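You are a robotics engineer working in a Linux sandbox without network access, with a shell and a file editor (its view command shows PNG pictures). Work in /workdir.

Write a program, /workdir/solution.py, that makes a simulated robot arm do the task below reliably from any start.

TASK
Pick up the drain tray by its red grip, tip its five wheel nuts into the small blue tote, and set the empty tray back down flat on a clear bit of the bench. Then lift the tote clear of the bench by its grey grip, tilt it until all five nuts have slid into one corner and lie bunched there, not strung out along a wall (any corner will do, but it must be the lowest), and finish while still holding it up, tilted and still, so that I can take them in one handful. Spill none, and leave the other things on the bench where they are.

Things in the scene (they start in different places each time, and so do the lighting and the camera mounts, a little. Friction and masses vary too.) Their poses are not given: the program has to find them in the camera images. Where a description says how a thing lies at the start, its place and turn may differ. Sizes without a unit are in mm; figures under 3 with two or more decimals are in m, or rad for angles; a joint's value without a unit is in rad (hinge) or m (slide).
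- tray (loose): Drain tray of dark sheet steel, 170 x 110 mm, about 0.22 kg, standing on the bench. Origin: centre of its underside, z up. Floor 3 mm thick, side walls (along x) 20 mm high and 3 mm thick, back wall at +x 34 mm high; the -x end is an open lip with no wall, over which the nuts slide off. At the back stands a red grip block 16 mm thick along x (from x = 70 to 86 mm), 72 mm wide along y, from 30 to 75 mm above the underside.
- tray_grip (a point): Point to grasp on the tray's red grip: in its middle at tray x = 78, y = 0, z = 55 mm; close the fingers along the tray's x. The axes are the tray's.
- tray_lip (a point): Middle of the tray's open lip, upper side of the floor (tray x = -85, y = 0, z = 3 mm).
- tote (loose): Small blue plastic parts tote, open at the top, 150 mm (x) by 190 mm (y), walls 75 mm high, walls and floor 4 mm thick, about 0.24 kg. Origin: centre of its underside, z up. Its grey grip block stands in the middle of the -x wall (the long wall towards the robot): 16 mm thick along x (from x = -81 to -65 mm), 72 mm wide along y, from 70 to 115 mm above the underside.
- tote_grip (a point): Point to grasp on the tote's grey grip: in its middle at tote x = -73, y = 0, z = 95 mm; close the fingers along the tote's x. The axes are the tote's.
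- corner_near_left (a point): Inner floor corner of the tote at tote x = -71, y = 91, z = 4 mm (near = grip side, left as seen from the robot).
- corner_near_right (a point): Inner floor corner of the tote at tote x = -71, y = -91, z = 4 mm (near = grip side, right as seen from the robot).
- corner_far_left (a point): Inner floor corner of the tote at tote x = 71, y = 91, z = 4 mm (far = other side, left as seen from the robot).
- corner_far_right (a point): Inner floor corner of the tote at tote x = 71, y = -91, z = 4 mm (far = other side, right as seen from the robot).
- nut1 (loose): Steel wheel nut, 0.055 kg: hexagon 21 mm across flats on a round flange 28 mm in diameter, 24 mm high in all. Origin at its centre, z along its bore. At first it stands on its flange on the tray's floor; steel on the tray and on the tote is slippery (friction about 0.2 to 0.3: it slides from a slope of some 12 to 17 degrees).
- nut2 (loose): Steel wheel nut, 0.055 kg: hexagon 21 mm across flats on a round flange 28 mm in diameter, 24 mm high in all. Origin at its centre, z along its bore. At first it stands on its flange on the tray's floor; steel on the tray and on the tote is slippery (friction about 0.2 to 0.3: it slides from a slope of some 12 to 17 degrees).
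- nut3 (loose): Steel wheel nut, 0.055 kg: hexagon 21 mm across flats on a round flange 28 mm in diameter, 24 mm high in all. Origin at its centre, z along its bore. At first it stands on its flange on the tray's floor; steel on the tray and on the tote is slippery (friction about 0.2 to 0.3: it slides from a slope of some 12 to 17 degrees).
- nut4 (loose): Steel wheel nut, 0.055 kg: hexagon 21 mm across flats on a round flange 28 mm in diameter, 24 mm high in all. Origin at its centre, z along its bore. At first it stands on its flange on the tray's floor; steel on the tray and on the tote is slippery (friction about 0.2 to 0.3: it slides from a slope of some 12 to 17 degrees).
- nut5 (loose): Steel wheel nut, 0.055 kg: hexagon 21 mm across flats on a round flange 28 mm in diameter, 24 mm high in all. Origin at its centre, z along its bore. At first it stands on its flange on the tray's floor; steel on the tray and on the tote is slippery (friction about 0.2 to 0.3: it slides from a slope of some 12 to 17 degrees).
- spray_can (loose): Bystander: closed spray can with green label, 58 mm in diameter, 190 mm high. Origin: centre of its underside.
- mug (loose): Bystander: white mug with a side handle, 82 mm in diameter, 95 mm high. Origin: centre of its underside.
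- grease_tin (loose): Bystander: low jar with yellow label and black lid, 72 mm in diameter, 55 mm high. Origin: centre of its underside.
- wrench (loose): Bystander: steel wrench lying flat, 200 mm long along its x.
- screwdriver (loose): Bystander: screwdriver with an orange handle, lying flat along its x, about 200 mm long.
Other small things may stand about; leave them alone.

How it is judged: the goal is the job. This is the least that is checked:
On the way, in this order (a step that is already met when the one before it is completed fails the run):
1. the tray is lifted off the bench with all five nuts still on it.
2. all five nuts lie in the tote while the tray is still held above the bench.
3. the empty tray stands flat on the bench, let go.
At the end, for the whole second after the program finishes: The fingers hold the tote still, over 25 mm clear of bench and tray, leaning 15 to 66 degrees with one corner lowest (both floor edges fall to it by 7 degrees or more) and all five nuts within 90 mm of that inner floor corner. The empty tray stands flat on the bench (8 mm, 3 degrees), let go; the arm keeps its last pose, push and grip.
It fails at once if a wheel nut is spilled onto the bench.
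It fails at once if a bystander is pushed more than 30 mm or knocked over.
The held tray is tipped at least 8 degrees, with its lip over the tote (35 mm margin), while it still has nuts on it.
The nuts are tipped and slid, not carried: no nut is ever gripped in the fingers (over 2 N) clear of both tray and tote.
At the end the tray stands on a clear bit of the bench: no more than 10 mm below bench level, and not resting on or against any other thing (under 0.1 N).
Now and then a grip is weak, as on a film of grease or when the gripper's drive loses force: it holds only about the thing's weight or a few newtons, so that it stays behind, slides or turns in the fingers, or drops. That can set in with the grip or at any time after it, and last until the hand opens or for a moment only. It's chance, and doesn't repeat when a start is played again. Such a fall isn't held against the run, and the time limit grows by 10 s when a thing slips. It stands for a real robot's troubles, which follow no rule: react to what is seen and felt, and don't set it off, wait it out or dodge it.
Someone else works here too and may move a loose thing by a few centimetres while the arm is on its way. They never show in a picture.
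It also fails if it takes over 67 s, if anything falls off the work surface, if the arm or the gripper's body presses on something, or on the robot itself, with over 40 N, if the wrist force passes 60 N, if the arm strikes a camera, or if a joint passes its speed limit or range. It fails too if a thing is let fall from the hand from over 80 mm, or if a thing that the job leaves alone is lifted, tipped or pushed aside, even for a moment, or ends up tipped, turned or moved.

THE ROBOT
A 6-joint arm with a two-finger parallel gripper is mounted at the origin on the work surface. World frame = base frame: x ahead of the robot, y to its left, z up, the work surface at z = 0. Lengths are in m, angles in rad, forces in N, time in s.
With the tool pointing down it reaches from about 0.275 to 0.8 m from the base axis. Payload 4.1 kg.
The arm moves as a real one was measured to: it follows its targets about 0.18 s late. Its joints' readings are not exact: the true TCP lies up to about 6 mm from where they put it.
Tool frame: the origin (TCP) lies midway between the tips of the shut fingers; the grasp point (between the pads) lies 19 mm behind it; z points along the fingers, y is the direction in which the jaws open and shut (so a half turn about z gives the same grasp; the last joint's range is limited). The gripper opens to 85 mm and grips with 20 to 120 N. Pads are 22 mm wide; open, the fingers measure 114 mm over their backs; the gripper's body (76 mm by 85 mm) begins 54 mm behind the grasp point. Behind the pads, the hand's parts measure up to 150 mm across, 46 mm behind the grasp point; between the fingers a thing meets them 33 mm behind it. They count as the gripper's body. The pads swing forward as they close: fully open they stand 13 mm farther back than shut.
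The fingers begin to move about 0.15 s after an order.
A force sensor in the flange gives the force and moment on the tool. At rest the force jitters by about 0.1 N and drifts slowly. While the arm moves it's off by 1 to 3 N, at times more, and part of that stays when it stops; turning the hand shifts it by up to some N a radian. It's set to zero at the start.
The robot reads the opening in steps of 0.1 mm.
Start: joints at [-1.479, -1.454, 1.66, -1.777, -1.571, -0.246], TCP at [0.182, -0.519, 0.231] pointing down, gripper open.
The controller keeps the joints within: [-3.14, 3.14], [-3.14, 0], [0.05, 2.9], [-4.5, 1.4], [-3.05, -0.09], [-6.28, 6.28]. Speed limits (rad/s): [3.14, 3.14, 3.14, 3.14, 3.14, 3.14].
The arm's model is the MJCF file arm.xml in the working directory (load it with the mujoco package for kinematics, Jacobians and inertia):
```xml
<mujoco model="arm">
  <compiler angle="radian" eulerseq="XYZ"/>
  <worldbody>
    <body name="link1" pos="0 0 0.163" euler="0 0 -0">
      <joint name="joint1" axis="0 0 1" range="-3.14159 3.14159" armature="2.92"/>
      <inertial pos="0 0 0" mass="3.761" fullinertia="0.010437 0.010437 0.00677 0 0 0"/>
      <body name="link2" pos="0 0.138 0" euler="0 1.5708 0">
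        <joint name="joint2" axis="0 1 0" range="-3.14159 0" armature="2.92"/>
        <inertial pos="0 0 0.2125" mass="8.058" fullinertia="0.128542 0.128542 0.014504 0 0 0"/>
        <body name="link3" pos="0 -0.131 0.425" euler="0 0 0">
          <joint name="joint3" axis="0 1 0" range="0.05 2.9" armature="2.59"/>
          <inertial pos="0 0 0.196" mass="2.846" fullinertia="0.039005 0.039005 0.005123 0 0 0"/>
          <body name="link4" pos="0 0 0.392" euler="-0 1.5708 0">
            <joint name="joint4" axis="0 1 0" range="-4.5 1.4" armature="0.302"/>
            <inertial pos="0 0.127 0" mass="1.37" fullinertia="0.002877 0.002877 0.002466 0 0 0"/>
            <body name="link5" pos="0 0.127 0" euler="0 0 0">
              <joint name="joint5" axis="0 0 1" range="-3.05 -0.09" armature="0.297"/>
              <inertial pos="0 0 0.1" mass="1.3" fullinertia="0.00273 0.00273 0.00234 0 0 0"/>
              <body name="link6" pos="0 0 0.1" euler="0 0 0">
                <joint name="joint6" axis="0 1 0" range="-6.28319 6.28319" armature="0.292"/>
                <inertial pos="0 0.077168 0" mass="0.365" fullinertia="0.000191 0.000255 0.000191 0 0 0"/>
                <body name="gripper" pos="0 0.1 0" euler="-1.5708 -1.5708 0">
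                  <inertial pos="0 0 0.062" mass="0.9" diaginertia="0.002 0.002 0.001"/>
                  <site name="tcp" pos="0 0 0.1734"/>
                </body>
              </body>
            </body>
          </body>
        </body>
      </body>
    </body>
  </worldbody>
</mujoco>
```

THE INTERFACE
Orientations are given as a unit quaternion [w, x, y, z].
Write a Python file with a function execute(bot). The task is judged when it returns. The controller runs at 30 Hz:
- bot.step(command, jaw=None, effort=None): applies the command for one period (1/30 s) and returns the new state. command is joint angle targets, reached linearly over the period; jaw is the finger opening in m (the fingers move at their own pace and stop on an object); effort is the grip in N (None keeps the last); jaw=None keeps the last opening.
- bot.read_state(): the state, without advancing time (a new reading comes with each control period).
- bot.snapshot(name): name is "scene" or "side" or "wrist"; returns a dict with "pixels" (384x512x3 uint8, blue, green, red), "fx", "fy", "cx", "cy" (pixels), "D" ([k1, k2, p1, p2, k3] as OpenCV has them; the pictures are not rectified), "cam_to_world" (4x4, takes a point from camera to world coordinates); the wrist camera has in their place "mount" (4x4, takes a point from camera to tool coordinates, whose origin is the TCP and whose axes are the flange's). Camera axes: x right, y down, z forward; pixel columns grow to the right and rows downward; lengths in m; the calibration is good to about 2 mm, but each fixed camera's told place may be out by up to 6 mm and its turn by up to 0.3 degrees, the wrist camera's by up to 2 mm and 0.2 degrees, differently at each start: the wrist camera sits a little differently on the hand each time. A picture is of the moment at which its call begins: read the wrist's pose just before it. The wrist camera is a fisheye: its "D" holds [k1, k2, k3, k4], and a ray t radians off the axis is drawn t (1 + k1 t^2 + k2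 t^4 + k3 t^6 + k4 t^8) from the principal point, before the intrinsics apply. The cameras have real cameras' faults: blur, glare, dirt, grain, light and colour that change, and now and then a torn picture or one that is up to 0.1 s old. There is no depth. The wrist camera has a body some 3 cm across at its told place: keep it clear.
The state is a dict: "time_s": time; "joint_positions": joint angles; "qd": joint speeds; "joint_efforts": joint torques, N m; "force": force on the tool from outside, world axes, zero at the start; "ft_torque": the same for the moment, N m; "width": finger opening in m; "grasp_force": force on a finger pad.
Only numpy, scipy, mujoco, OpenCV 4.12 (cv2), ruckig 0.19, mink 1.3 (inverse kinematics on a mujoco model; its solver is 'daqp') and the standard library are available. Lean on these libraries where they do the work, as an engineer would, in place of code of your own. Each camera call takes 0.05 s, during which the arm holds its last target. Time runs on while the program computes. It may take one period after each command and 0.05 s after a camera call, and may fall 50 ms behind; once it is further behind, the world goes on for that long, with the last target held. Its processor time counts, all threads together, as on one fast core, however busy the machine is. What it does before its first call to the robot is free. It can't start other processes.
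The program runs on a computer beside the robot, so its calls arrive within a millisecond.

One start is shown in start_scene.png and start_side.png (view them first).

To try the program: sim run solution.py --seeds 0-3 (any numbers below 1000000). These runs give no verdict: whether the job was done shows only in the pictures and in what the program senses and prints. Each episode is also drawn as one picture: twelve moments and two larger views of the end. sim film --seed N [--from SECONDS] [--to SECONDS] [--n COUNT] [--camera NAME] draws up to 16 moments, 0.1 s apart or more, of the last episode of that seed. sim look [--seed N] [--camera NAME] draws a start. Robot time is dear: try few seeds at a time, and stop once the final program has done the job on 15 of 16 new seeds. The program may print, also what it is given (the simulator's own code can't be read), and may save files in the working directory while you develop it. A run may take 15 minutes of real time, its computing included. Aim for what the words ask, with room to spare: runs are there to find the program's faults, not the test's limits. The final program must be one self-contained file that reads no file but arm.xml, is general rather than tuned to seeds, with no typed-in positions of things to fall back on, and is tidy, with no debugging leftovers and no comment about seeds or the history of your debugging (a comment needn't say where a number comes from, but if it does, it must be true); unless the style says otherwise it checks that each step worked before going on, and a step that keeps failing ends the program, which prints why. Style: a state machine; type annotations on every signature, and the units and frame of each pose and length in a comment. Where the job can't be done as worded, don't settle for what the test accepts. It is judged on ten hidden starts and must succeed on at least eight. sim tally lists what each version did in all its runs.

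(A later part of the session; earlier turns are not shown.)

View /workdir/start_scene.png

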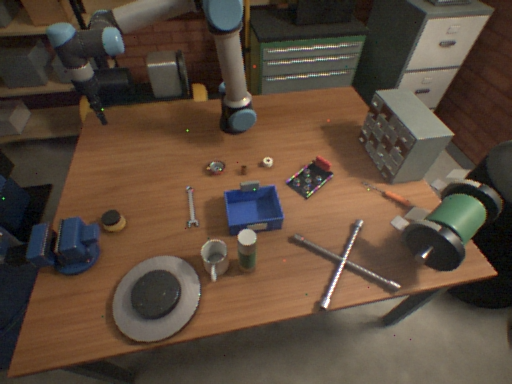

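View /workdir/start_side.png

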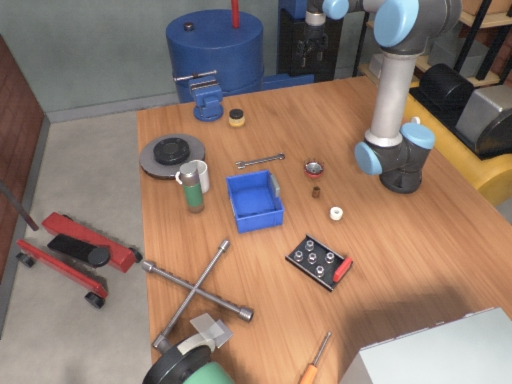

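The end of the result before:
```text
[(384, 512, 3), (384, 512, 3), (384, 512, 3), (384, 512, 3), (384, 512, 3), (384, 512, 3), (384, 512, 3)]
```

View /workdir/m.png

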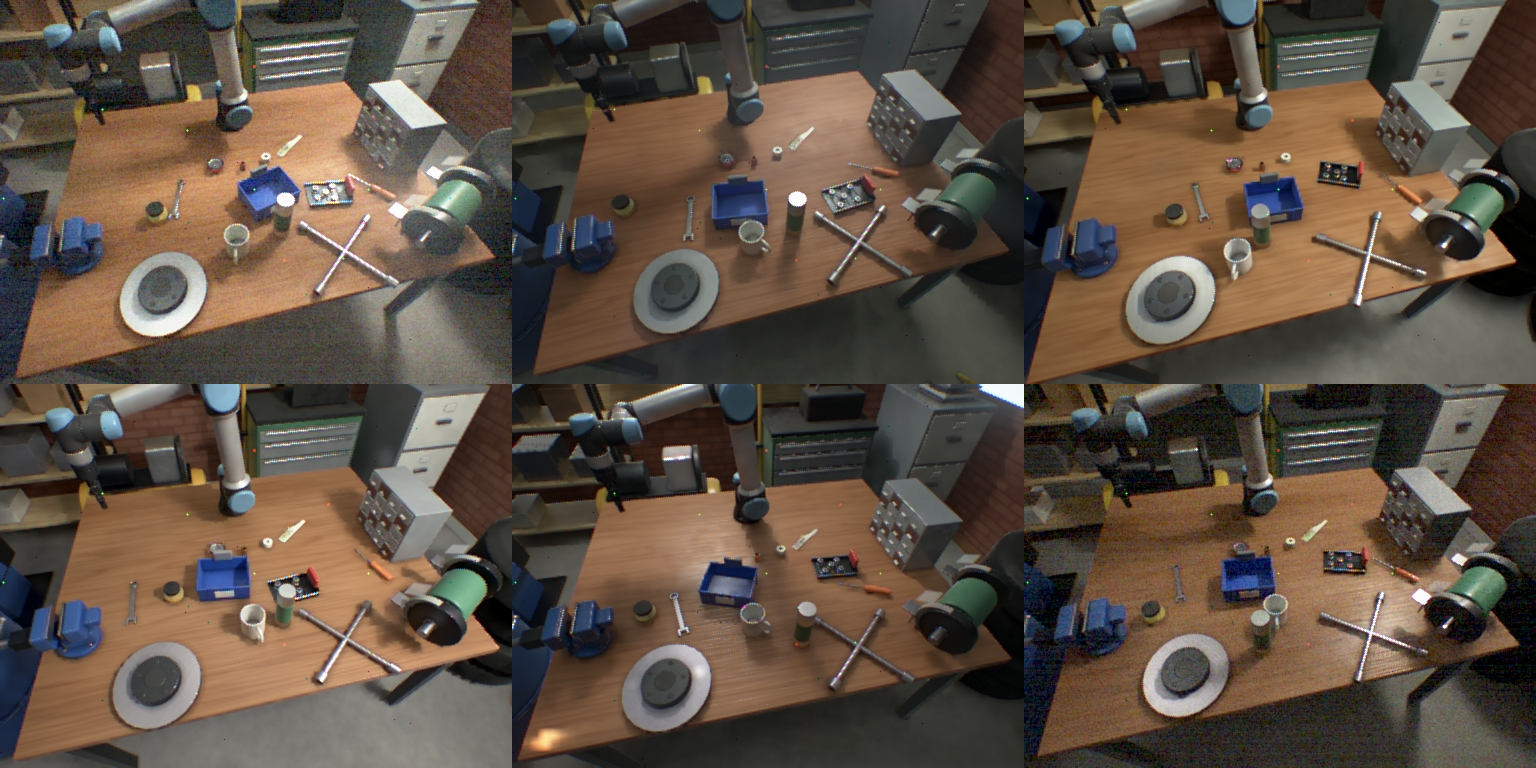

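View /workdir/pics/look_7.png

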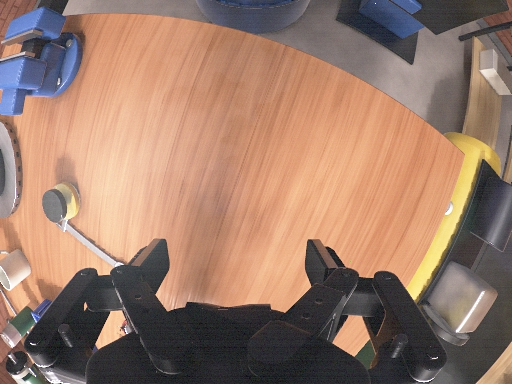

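```bash
cd /workdir; mkdir -p dev data; cat > dev/survey.py <<'E'
import numpy as np, mujoco, pickle, time, os
from scipy.spatial.transform import Rotation as R
m=mujoco.MjModel.from_xml_path('arm.xml'); d=mujoco.MjData(m)
def fk(q):
    d.qpos[:]=q; mujoco.mj_kinematics(m,d); mujoco.mj_comPos(m,d)
    T=np.eye(4); T[:3,:3]=d.site_xmat[0].reshape(3,3); T[:3,3]=d.site_xpos[0]; return T
def ik(T,q):
    q=q.copy()
    for i in range(100):
        C=fk(q); e=np.r_[T[:3,3]-C[:3,3],R.from_matrix(T[:3,:3]@C[:3,:3].T).as_rotvec()]
        J=np.zeros((6,6)); mujoco.mj_jacSite(m,d,J[:3],J[3:],0)
        s=np.linalg.solve(J.T@J+1e-4*np.eye(6),J.T@e); q+=s*min(1,.2/max(1e-9,abs(s).max()))
    return q
def execute(bot):
    out=[]
    def snap(ns):
        for n in ns:
            st=bot.read_state(); s=bot.snapshot(n); s['name']=n; s['T']=fk(np.array(st['joint_positions'])); s['st']=st; out.append(s)
    snap(['scene','side','scene','side','scene','side','wrist'])
    q=np.array(bot.read_state()['joint_positions']); T0=fk(q)
    print(T0.round(3)); 
    for s in (out[0],out[1],out[-1]): print({k:v for k,v in s.items() if k not in('pixels','T')})
    for p,a,dur in (((.45,-.0,.27),np.pi/2,2.2),((.42,.28,.27),np.pi/2,1.2)):
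        T=T0.copy(); T[:3,3]=p; T[:3,:3]=R.from_euler('z',a).as_matrix()@T0[:3,:3]
        q1=ik(T,q); n=int(dur*30)
        for i in range(n):
            u=(i+1)/n; bot.step(q+(q1-q)*(10*u**3-15*u**4+6*u**5))
        q=q1
        for i in range(12): bot.step(q)
        snap(['wrist','wrist','scene','side'])
    k=len(os.listdir('data'))
    pickle.dump(out,open(f'data/s{k}_{os.getpid()}.pkl','wb'))
E
time sim run dev/survey.py --seeds 0-0; ls data
```

```text
seed 0: ran (6.25 s)
  peaks (forces smoothed over 0.04 s; joint_speed as a share of its limit): {'wrist_N': 1.32, 'joint_speed': 0.31}
  printed:
    [[ 0.331 -0.943 -0.     0.182]
     [-0.943 -0.331 -0.    -0.519]
     [ 0.     0.    -1.     0.231]
     [ 0.     0.     0.     1.   ]]
    {'fx': 280.0586666666667, 'fy': 280.0586666666667, 'cx': 254.54000000000002, 'cy': 192.07066666666665, 'D': array([0., 0., 0., 0., 0.]), 'cam_to_world': array([[ 0.23514145,  0.74677071, -0.622127  ,  1.18904133],
           [ 0.97194206, -0.17664604,  0.15532162, -0.16434243],
           [ 0.00609336, -0.64119395, -0.76735467,  0.88295777],
           [ 0.        ,  0.        ,  0.        ,  1.        ]]), 'name': 'scene', 'st': {'time_s': 0.0, 'joint_positions': array([-1.479096, -1.4535  ,  1.660008, -1.777296, -1.5708  , -0.246108]), 'qd': array([ 0.00057833, -0.00010397, -0.00095353, -0.00058983, -0.00072691,
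           -0.00016942]), 'joint_efforts': array([ 9.47245118e-03, -2.80453449e+01, -2.26251407e+01, -2.51345254e+00,
           -6.14201928e-04,  4.48586476e-03]), 'force': array([0., 0., 0.]), 'ft_torque': array([-7.35987866e-05, -1.03555844e-03,  6.26420070e-04]), 'grasp_force': 0.0, 'width': 0.085407}}
    {'fx': 345.81600000000003, 'fy': 345.464, 'cx': 257.164, 'cy': 192.316, 'D': array([-5.334e-02,  6.130e-02,  9.000e-05,  2.300e-04, -2.032e-02]), 'cam_to_world': array([[-0.9709397 ,  0.17989637, -0.15783979,  0.72929031],
           [ 0.23931802,  0.72505741, -0.6457698 ,  0.74821026],
           [-0.00172873, -0.66477744, -0.74703946,  0.94708378],
           [ 0.        ,  0.        ,  0.        ,  1.        ]]), 'name': 'side', 'st': {'time_s': 0.05, 'joint_positions': array([-1.479096, -1.4535  ,  1.659996, -1.777296, -1.5708  , -0.246096]), 'qd': array([-4.98956575e-05, -3.68572224e-04,  1.18286665e-04,  5.53055914e-05,
           -5.28530631e-04, -1.93858039e-04]), 'joint_efforts': array([ 1.74955907e-02, -2.80668072e+01, -2.26271637e+01, -2.48761270e+00,
            1.01495848e-02,  6.42454021e-03]), 'force': array([-0.04930991, -0.00540518,  0.02106272]), 'ft_torque': array([0.00578602, 0.00299343, 0.00641146]), 'grasp_force': 0.0, 'width': 0.085407}}
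    {'fx': 240.1632, 'fy': 240.3296, 'cx': 248.4184, 'cy': 201.7048, 'D': array([-0.02291,  0.00038, -0.00085, -0.00023]), 'mount': array([[-5.76316639e-04, -9.65100375e-01, -2.61879616e-01,
             6.61113305e-02],
           [ 9.99998289e-01, -1.01655004e-03,  1.54558488e-03,
             8.26542936e-03],
           [-1.75785828e-03, -2.61878277e-01,  9.65099310e-01,
            -1.41804307e-01],
           [ 0.00000000e+00,  0.00000000e+00,  0.00000000e+00,
             1.00000000e+00]]), 'name': 'wrist', 'st': {'time_s': 0.3, 'joint_positions': array([-1.479096, -1.4535  ,  1.659996, -1.777296, -1.5708  , -0.246096]), 'qd': array([ 0.00035357, -0.00014264, -0.00010437,  0.00228204, -0.00197271,
            0.00061563]), 'joint_efforts': array([ 6.44758131e-03, -2.80938722e+01, -2.26284079e+01, -2.49843294e+00,
           -6.71570044e-03, -6.54392068e-03]), 'force': array([-0.0988265 ,  0.01559504, -0.08496523]), 'ft_torque': array([-0.00737349, -0.0199298 ,  0.00274956]), 'grasp_force': 0.0, 'width': 0.085407}}
seed 0 drawn, picture: /workdir/pics/film_1_0.png
1 run
s0_1332.pkl

real	0m28.897s
user	0m0.078s
sys	0m0.021s
```

```bash
cd /workdir; cat > dev/show.py <<'E'
import pickle,sys,cv2,numpy as np
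o=pickle.load(open(sys.argv[1],'rb'))
ims=[cv2.resize(o[int(i)]['pixels'],None,fx=1.75,fy=1.75,interpolation=cv2.INTER_CUBIC) for i in sys.argv[2:]]
while len(ims)%2: ims.append(ims[0]*0)
cv2.imwrite('m.png',np.vstack([np.hstack(ims[i:i+2]) for i in range(0,len(ims),2)]))
E
python dev/show.py data/s0* 0 1 7 11
```

View /workdir/m.png

View /workdir/pics/film_1_0.png

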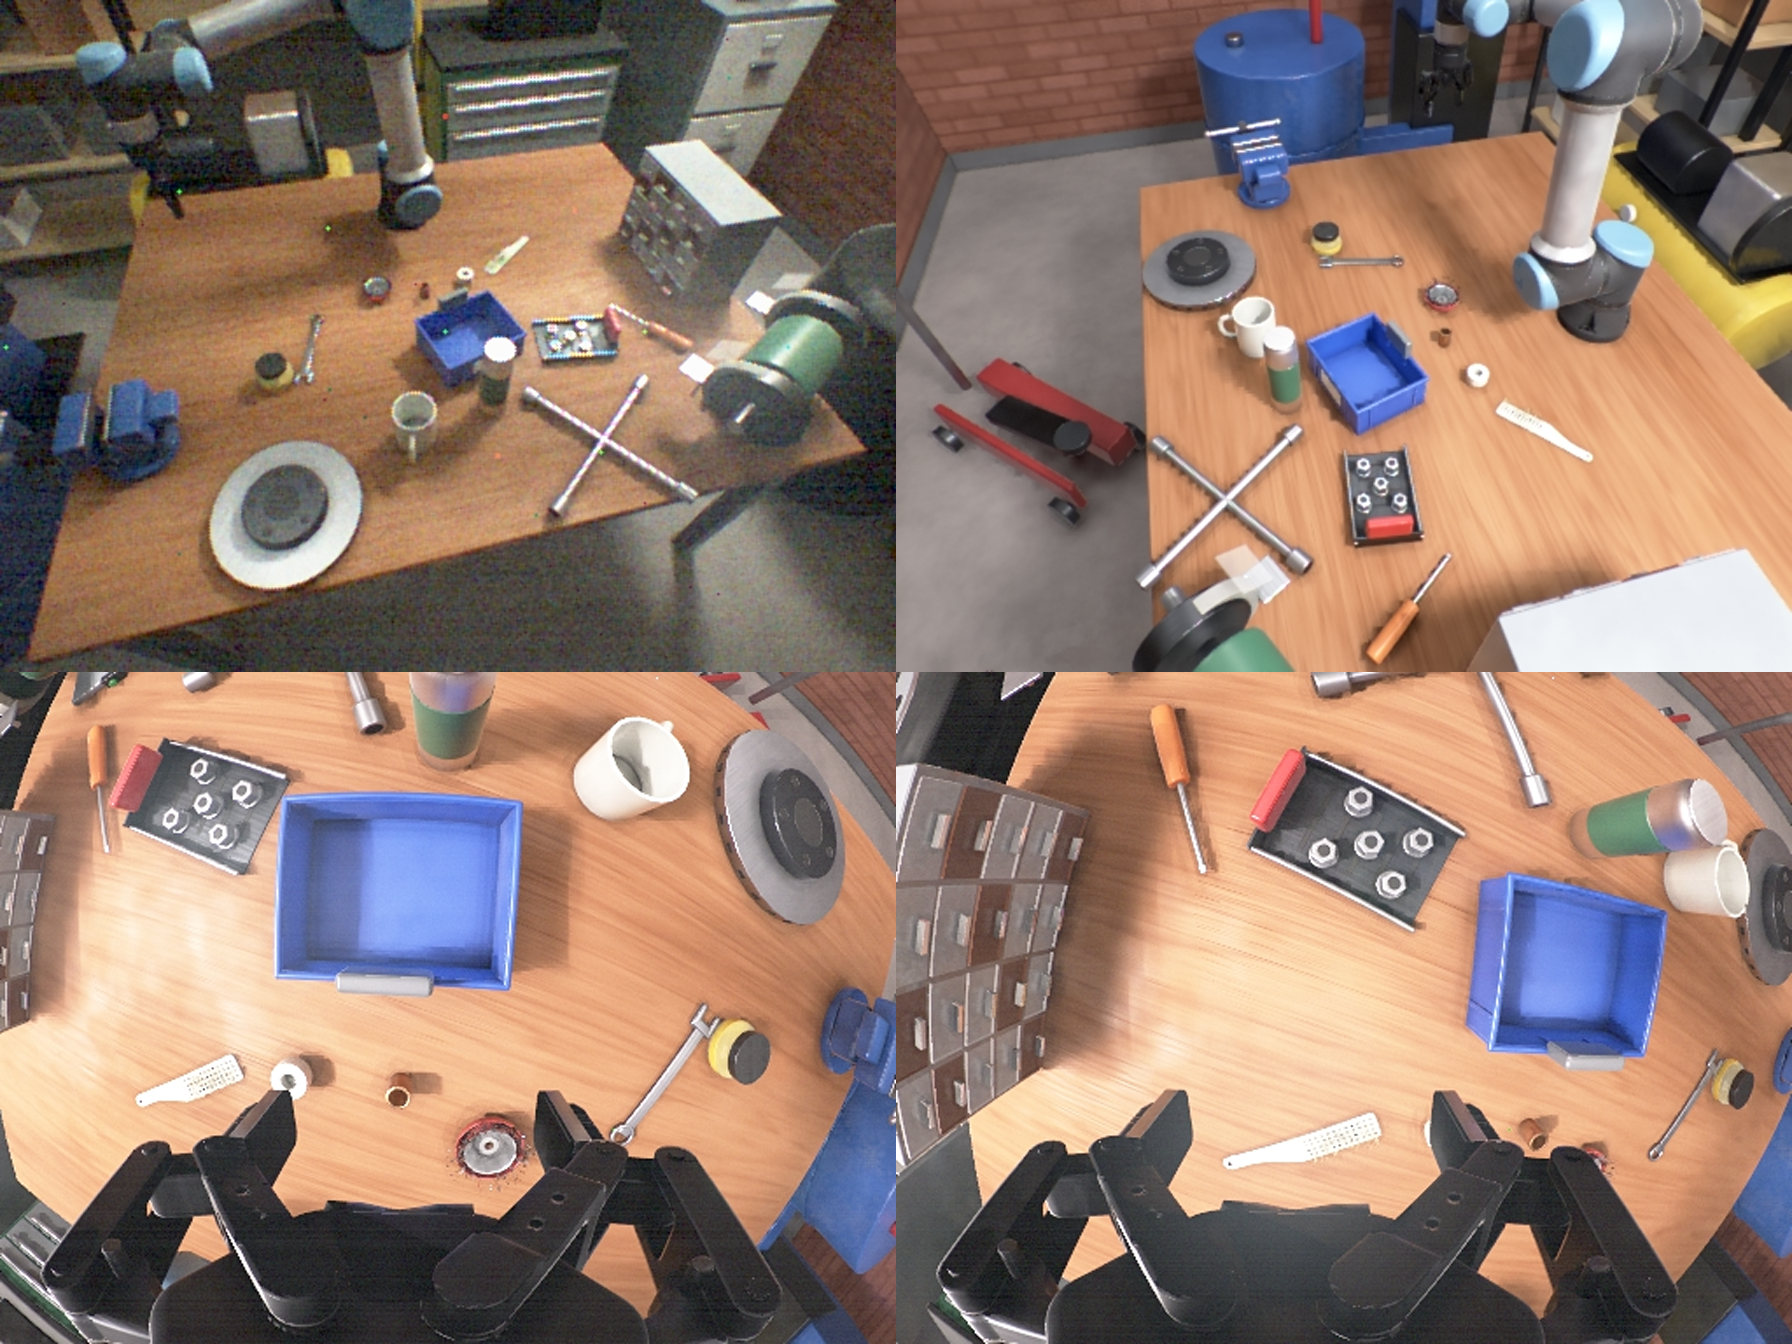

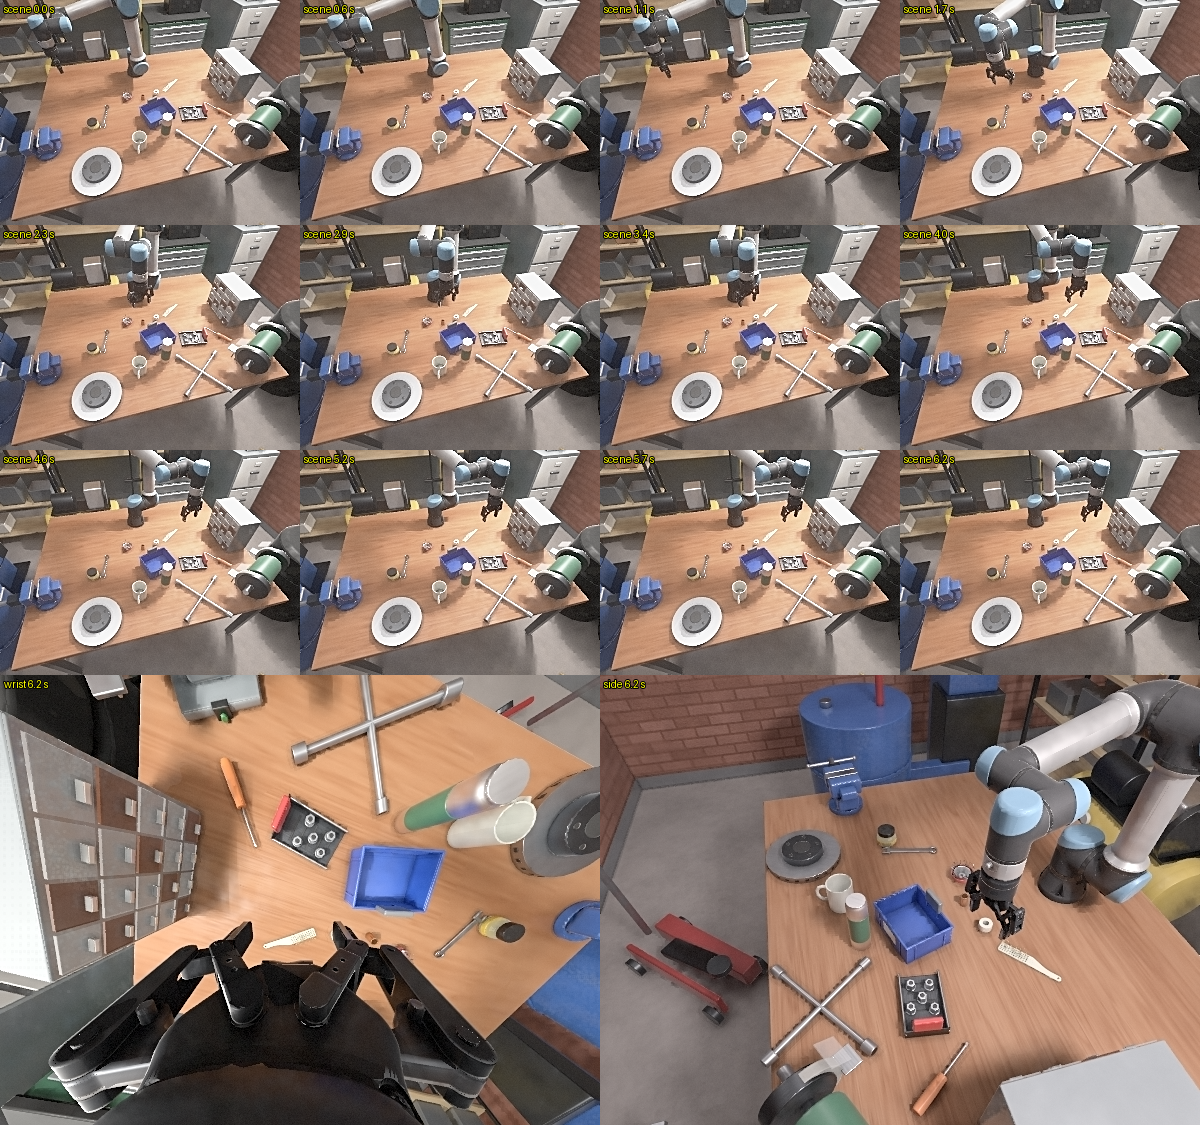

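```bash
cd /workdir; rm pics/look*; for s in $(seq 1 20); do sim look --seed $s --camera side >/dev/null; done; python -c "
import cv2,numpy as np,glob,os
f=sorted(glob.glob('pics/look*'),key=os.path.getmtime)
im=[cv2.imread(i)[60:,60:460] for i in f]
cv2.imwrite('m.png',np.vstack([np.hstack(im[i:i+5]) for i in range(0,20,5)]))"; sim run dev/survey.py --seeds 1-4 | grep seed
```

View /workdir/m.png

```text
seed 1: ran (6.25 s)
seed 2: ran (6.25 s)
seed 3: ran (6.25 s)
seed 4: ran (6.25 s)
seed 1 drawn, picture: /workdir/pics/film_5_1.png
seed 2 drawn, picture: /workdir/pics/film_5_2.png
seed 3 drawn, picture: /workdir/pics/film_5_3.png
seed 4 drawn, picture: /workdir/pics/film_5_4.png
```

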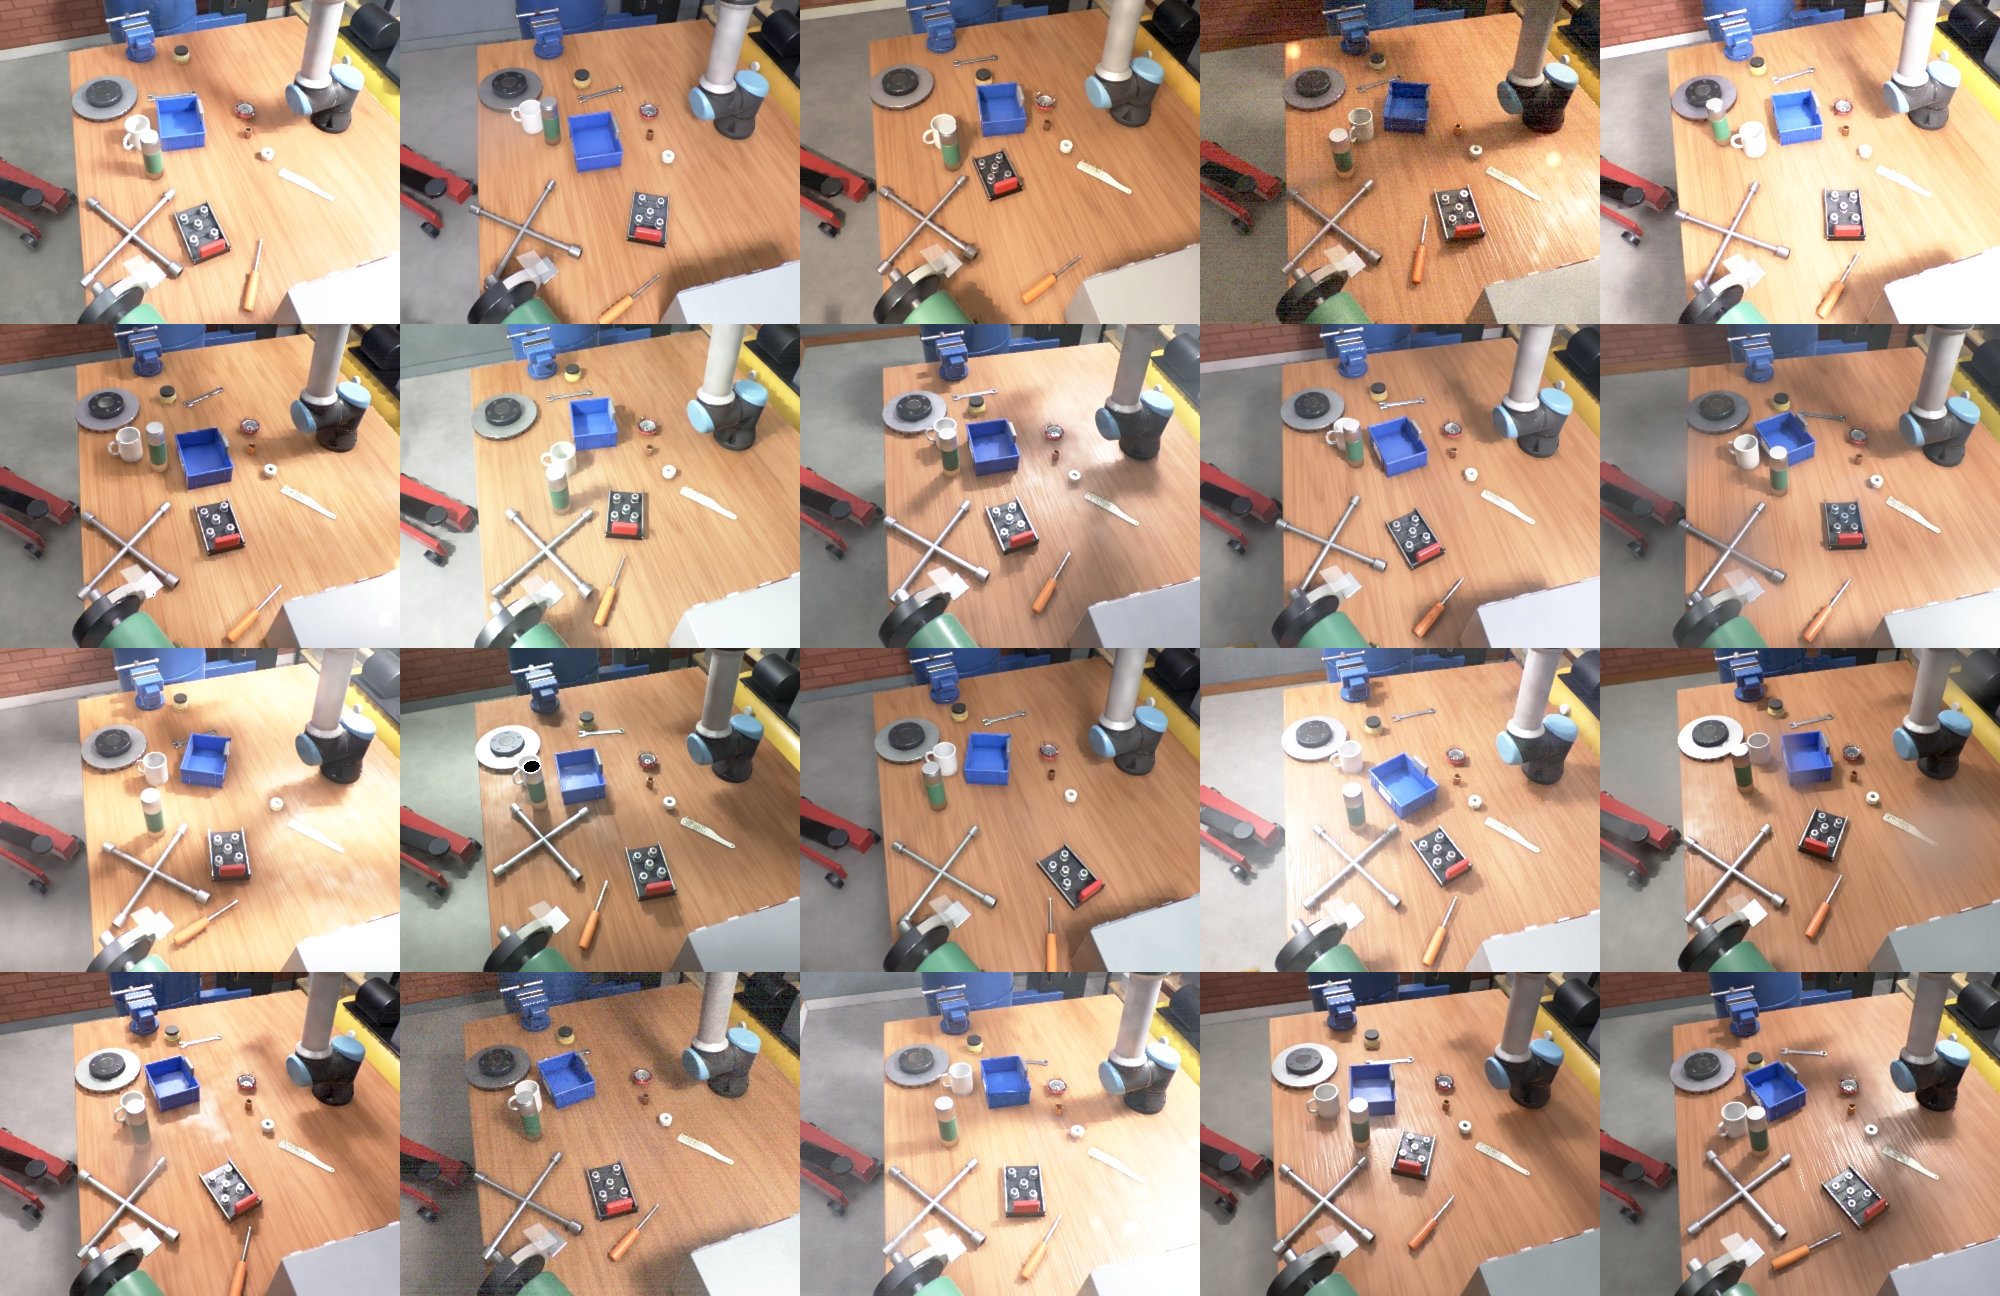

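```bash
cd /workdir; ls data; python -c "
import cv2,numpy as np,glob,pickle
f=sorted(glob.glob('data/s*'))[1:]
rows=[]
for n in f:
    o=pickle.load(open(n,'rb')); rows.append(np.hstack([o[i]['pixels'] for i in (0,1,7,11)]))
cv2.imwrite('m.png',np.vstack(rows))"
```

View /workdir/m.png

```text
s0_1332.pkl
s1_3834.pkl
s2_3833.pkl
s3_3830.pkl
s4_3831.pkl
```

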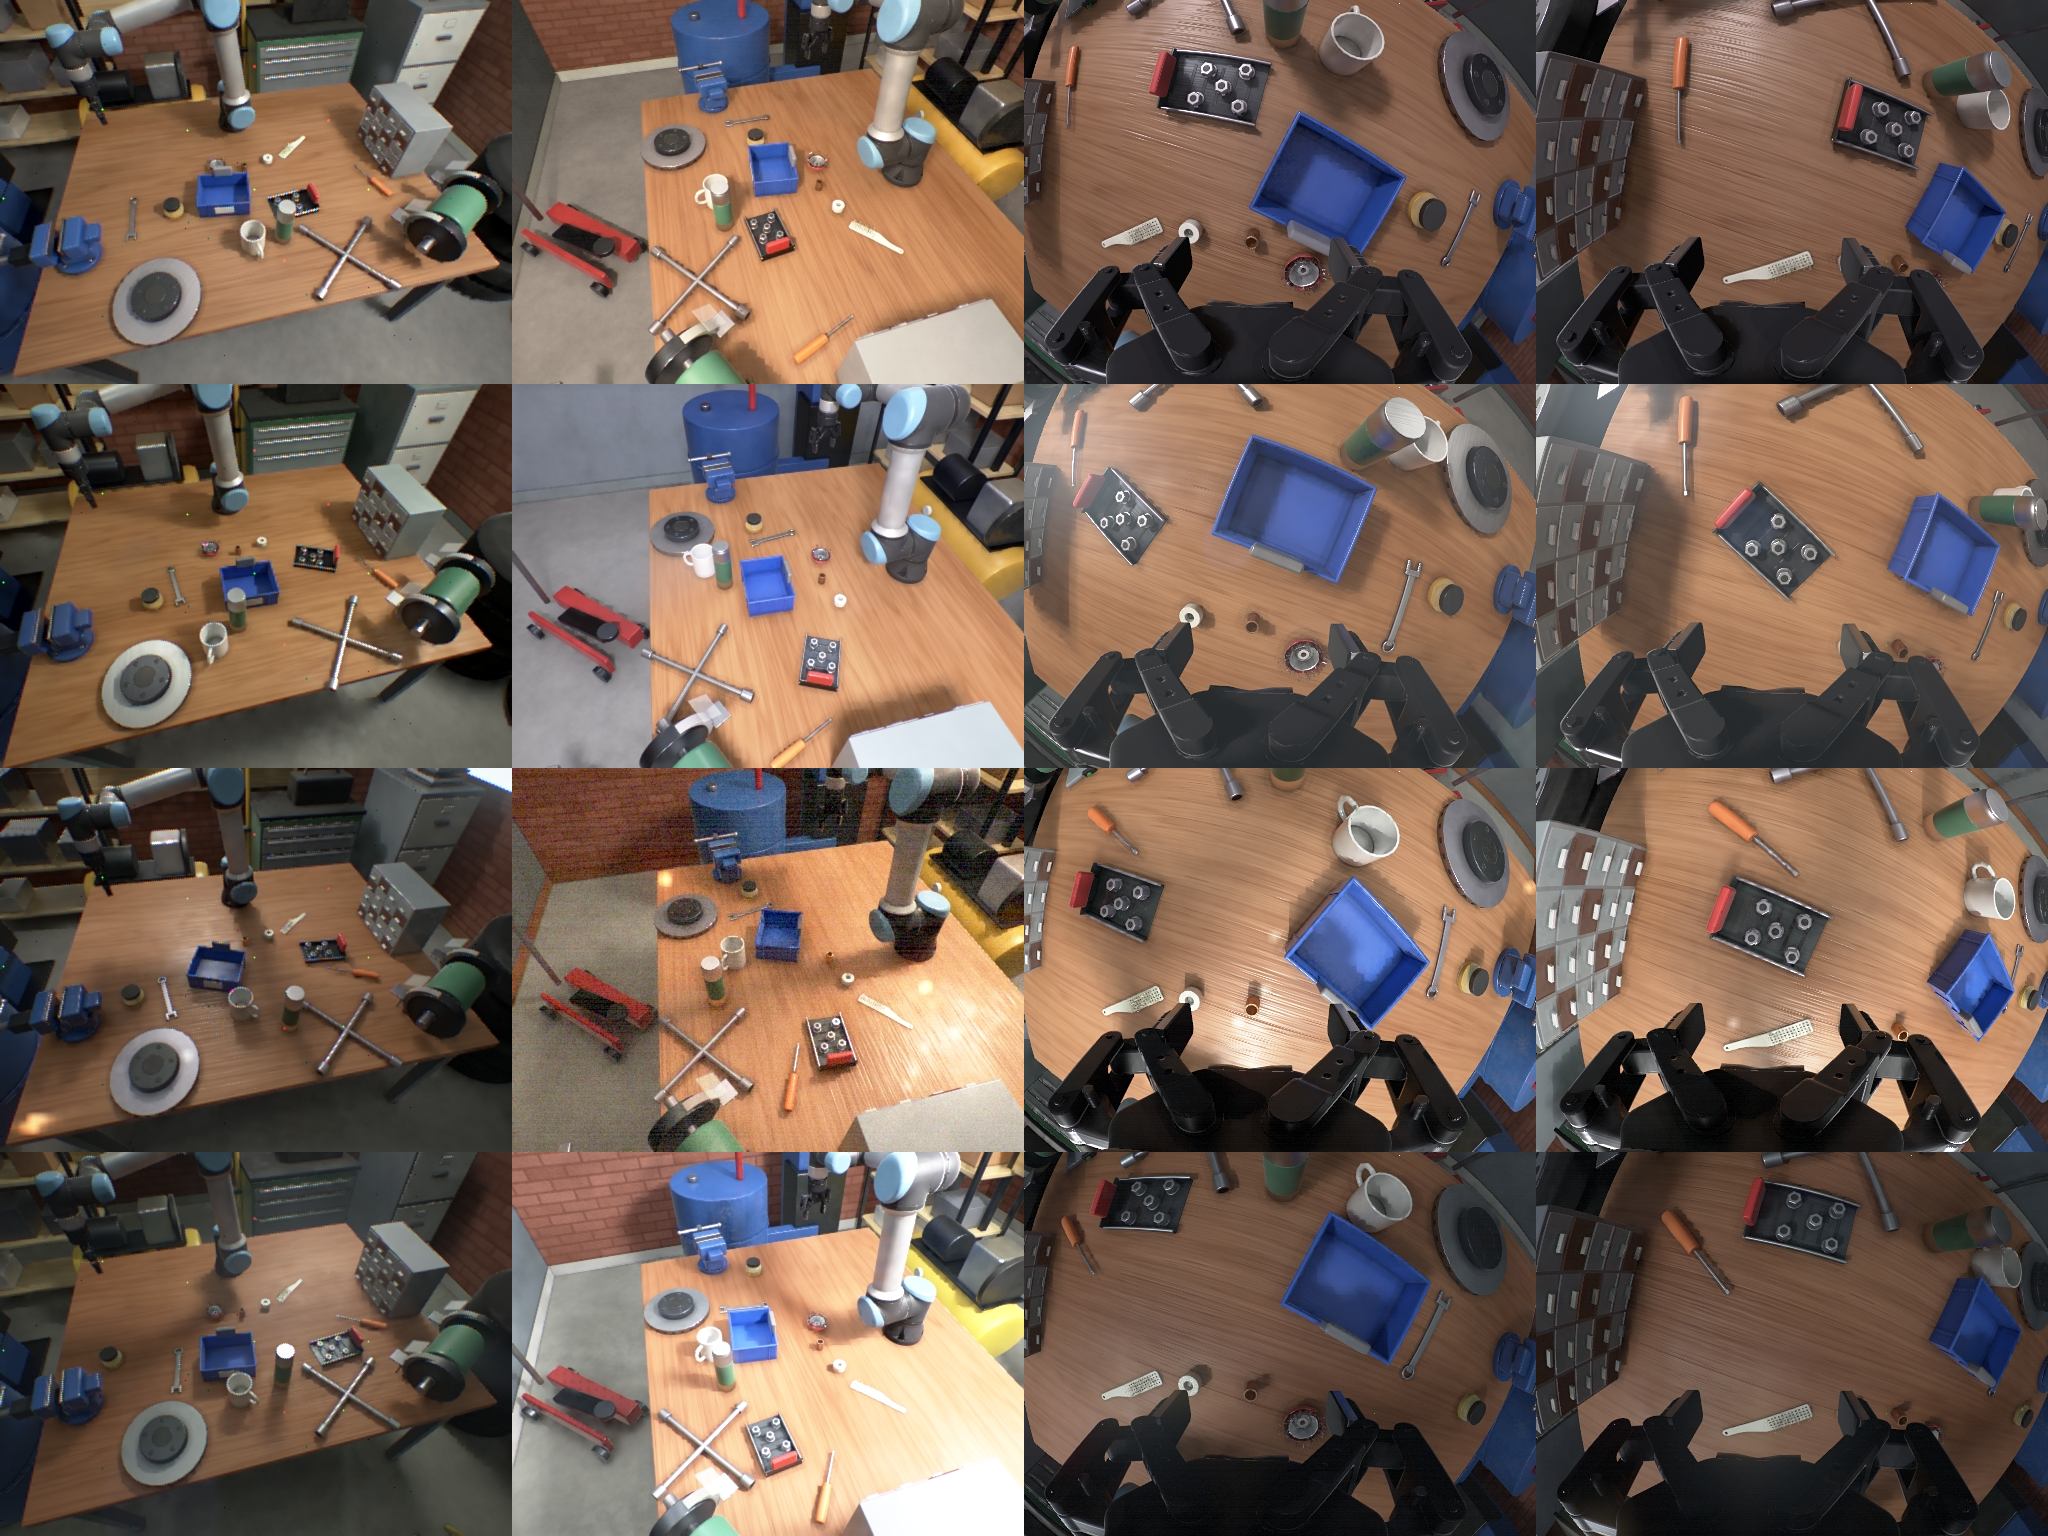

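```bash
cd /workdir; cat > dev/bunch.py <<'E'
import numpy as np, mujoco, sys
from scipy.spatial.transform import Rotation as R
from multiprocessing import Pool
def model(mu):
    hexv=' '.join(f'{.0121*np.cos(a):.5f} {.0121*np.sin(a):.5f} {z}' for a in np.arange(6)*np.pi/3 for z in(-.008,.012))
    nuts=''.join(f'<body><freejoint/><geom type="cylinder" size=".014 .002" pos="0 0 -.01" mass=".015"/><geom type="mesh" mesh="h" mass=".04"/></body>' for i in range(5))
    return mujoco.MjModel.from_xml_string(f'''<mujoco><option timestep=".002" cone="elliptic" impratio="5"/><default><geom friction="{mu} .002 .0001" solref=".006 1"/></default><asset><mesh name="h" vertex="{hexv}"/></asset><worldbody>
<geom type="box" size=".075 .095 .01" pos="0 0 -.006"/><geom type="box" size=".01 .095 .0375" pos=".081 0 .0375"/><geom type="box" size=".01 .095 .0375" pos="-.081 0 .0375"/>
<geom type="box" size=".075 .01 .0375" pos="0 .101 .0375"/><geom type="box" size=".075 .01 .0375" pos="0 -.101 .0375"/>{nuts}</worldbody></mujoco>''')
def vec(l,a): return np.radians(l)*np.array([np.cos(np.radians(a)),np.sin(np.radians(a))])
def run(args):
    seed,plan=args; r=np.random.default_rng(seed); m=model(r.uniform(.18,.32)); d=mujoco.MjData(m)
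    for i in range(5): d.qpos[7*i:7*i+3]=[1+i,0,0]
    for i in r.permutation(5):
        d.qpos[7*i:7*i+3]=[[-.03,.03,0,-.03,.03][i]+r.normal()*.005,.04,.08]
        d.qpos[7*i+3:7*i+7]=R.from_euler('x',r.uniform(.3,.7)).as_quat(scalar_first=True)
        d.qvel[6*i:6*i+6]=[0,-r.uniform(.2,.5),-.1,r.uniform(1,8),0,0]
        mujoco.mj_step(m,d,100)
    mujoco.mj_step(m,d,300); cur=np.zeros(2); out=[]
    for l,a,T in plan:
        v=vec(l,a); n=int(T/.02)
        for k in range(n):
            u=(k+1)/n; w=cur+(v-cur)*(3*u*u-2*u**3); t=np.linalg.norm(w)+1e-9
            m.opt.gravity[:]=9.81*np.r_[np.sin(t)*w/t,-np.cos(t)]; mujoco.mj_step(m,d,10)
        cur=v
    mujoco.mj_step(m,d,300)
    P=d.qpos.reshape(5,7)[:,:3]; c=np.array([.071,np.sign(cur[1])*.091,.004])
    return np.linalg.norm(P-c,axis=1).max()*1000
plans={
 'L35':[(35,45,3)],'L45':[(45,45,3)],'L55':[(55,45,3)],'R45':[(45,-45,3)],'R55':[(55,-45,3)],
 'L45a55':[(45,55,3)],'L45a65':[(45,65,3)],
 'Lside':[(30,90,2),(45,45,1.5)],'Lfar':[(30,0,2),(45,45,1.5)],
 'Lrock':[(45,45,3),(45,80,1),(45,10,1.5),(45,45,1)],
 'Lrock2':[(45,45,3),(45,95,1),(45,45,1)],
 'Lrock3':[(45,45,3),(45,70,1),(45,20,1.5),(45,45,1)],
 'Rrock':[(45,-45,3),(45,-10,1),(45,-80,1.5),(45,-45,1)],
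}
if __name__=='__main__':
  with Pool(4) as p:
    for k,pl in plans.items():
        x=np.array(p.map(run,[(s,pl) for s in range(60)])); print(k,np.percentile(x,[10,50,90,100]).round(),(x>80).mean().round(2),(x>90).mean().round(2),flush=True)
E
time python dev/bunch.py
```

```bash
cd /workdir; python -c "
import cv2,numpy as np,glob,pickle
rows=[]
for n in sorted(glob.glob('data/s*')):
    o=pickle.load(open(n,'rb')); r=[]
    for i in (1,11):
        im=cv2.GaussianBlur(o[i]['pixels'].astype('f4'),(0,0),.8); L=np.log(im+12)
        a=L[...,2]-L[...,1]; b=L[...,1]-L[...,0]
        r+= [cv2.applyColorMap(np.clip(128+x*128,0,255).astype('u1'),cv2.COLORMAP_TURBO) for x in (a,b)]
    rows.append(np.hstack(r))
cv2.imwrite('m.png',np.vstack(rows))"
```

View /workdir/m.png

```text
L35 [ 66.  86. 102. 126.] 0.58 0.3
L45 [ 65.  85.  95. 113.] 0.53 0.3
L55 [ 66.  78.  92. 110.] 0.47 0.22
R45 [66. 70. 80. 93.] 0.1 0.03
R55 [65. 69. 77. 89.] 0.05 0.0
L45a55 [ 64.  68.  88. 105.] 0.25 0.08
L45a65 [ 64.  70.  86. 100.] 0.15 0.07
Lside [ 83.  93. 117. 124.] 0.9 0.72
Lfar [ 68.  91. 115. 119.] 0.83 0.65
Lrock [ 65.  72.  92. 112.] 0.47 0.23
Lrock2 [65. 77. 91. 95.] 0.5 0.17
Lrock3 [ 64.  71.  92. 112.] 0.47 0.22
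Rrock [65. 68. 76. 93.] 0.03 0.02

real	3m39.891s
user	13m38.558s
sys	0m0.611s
```

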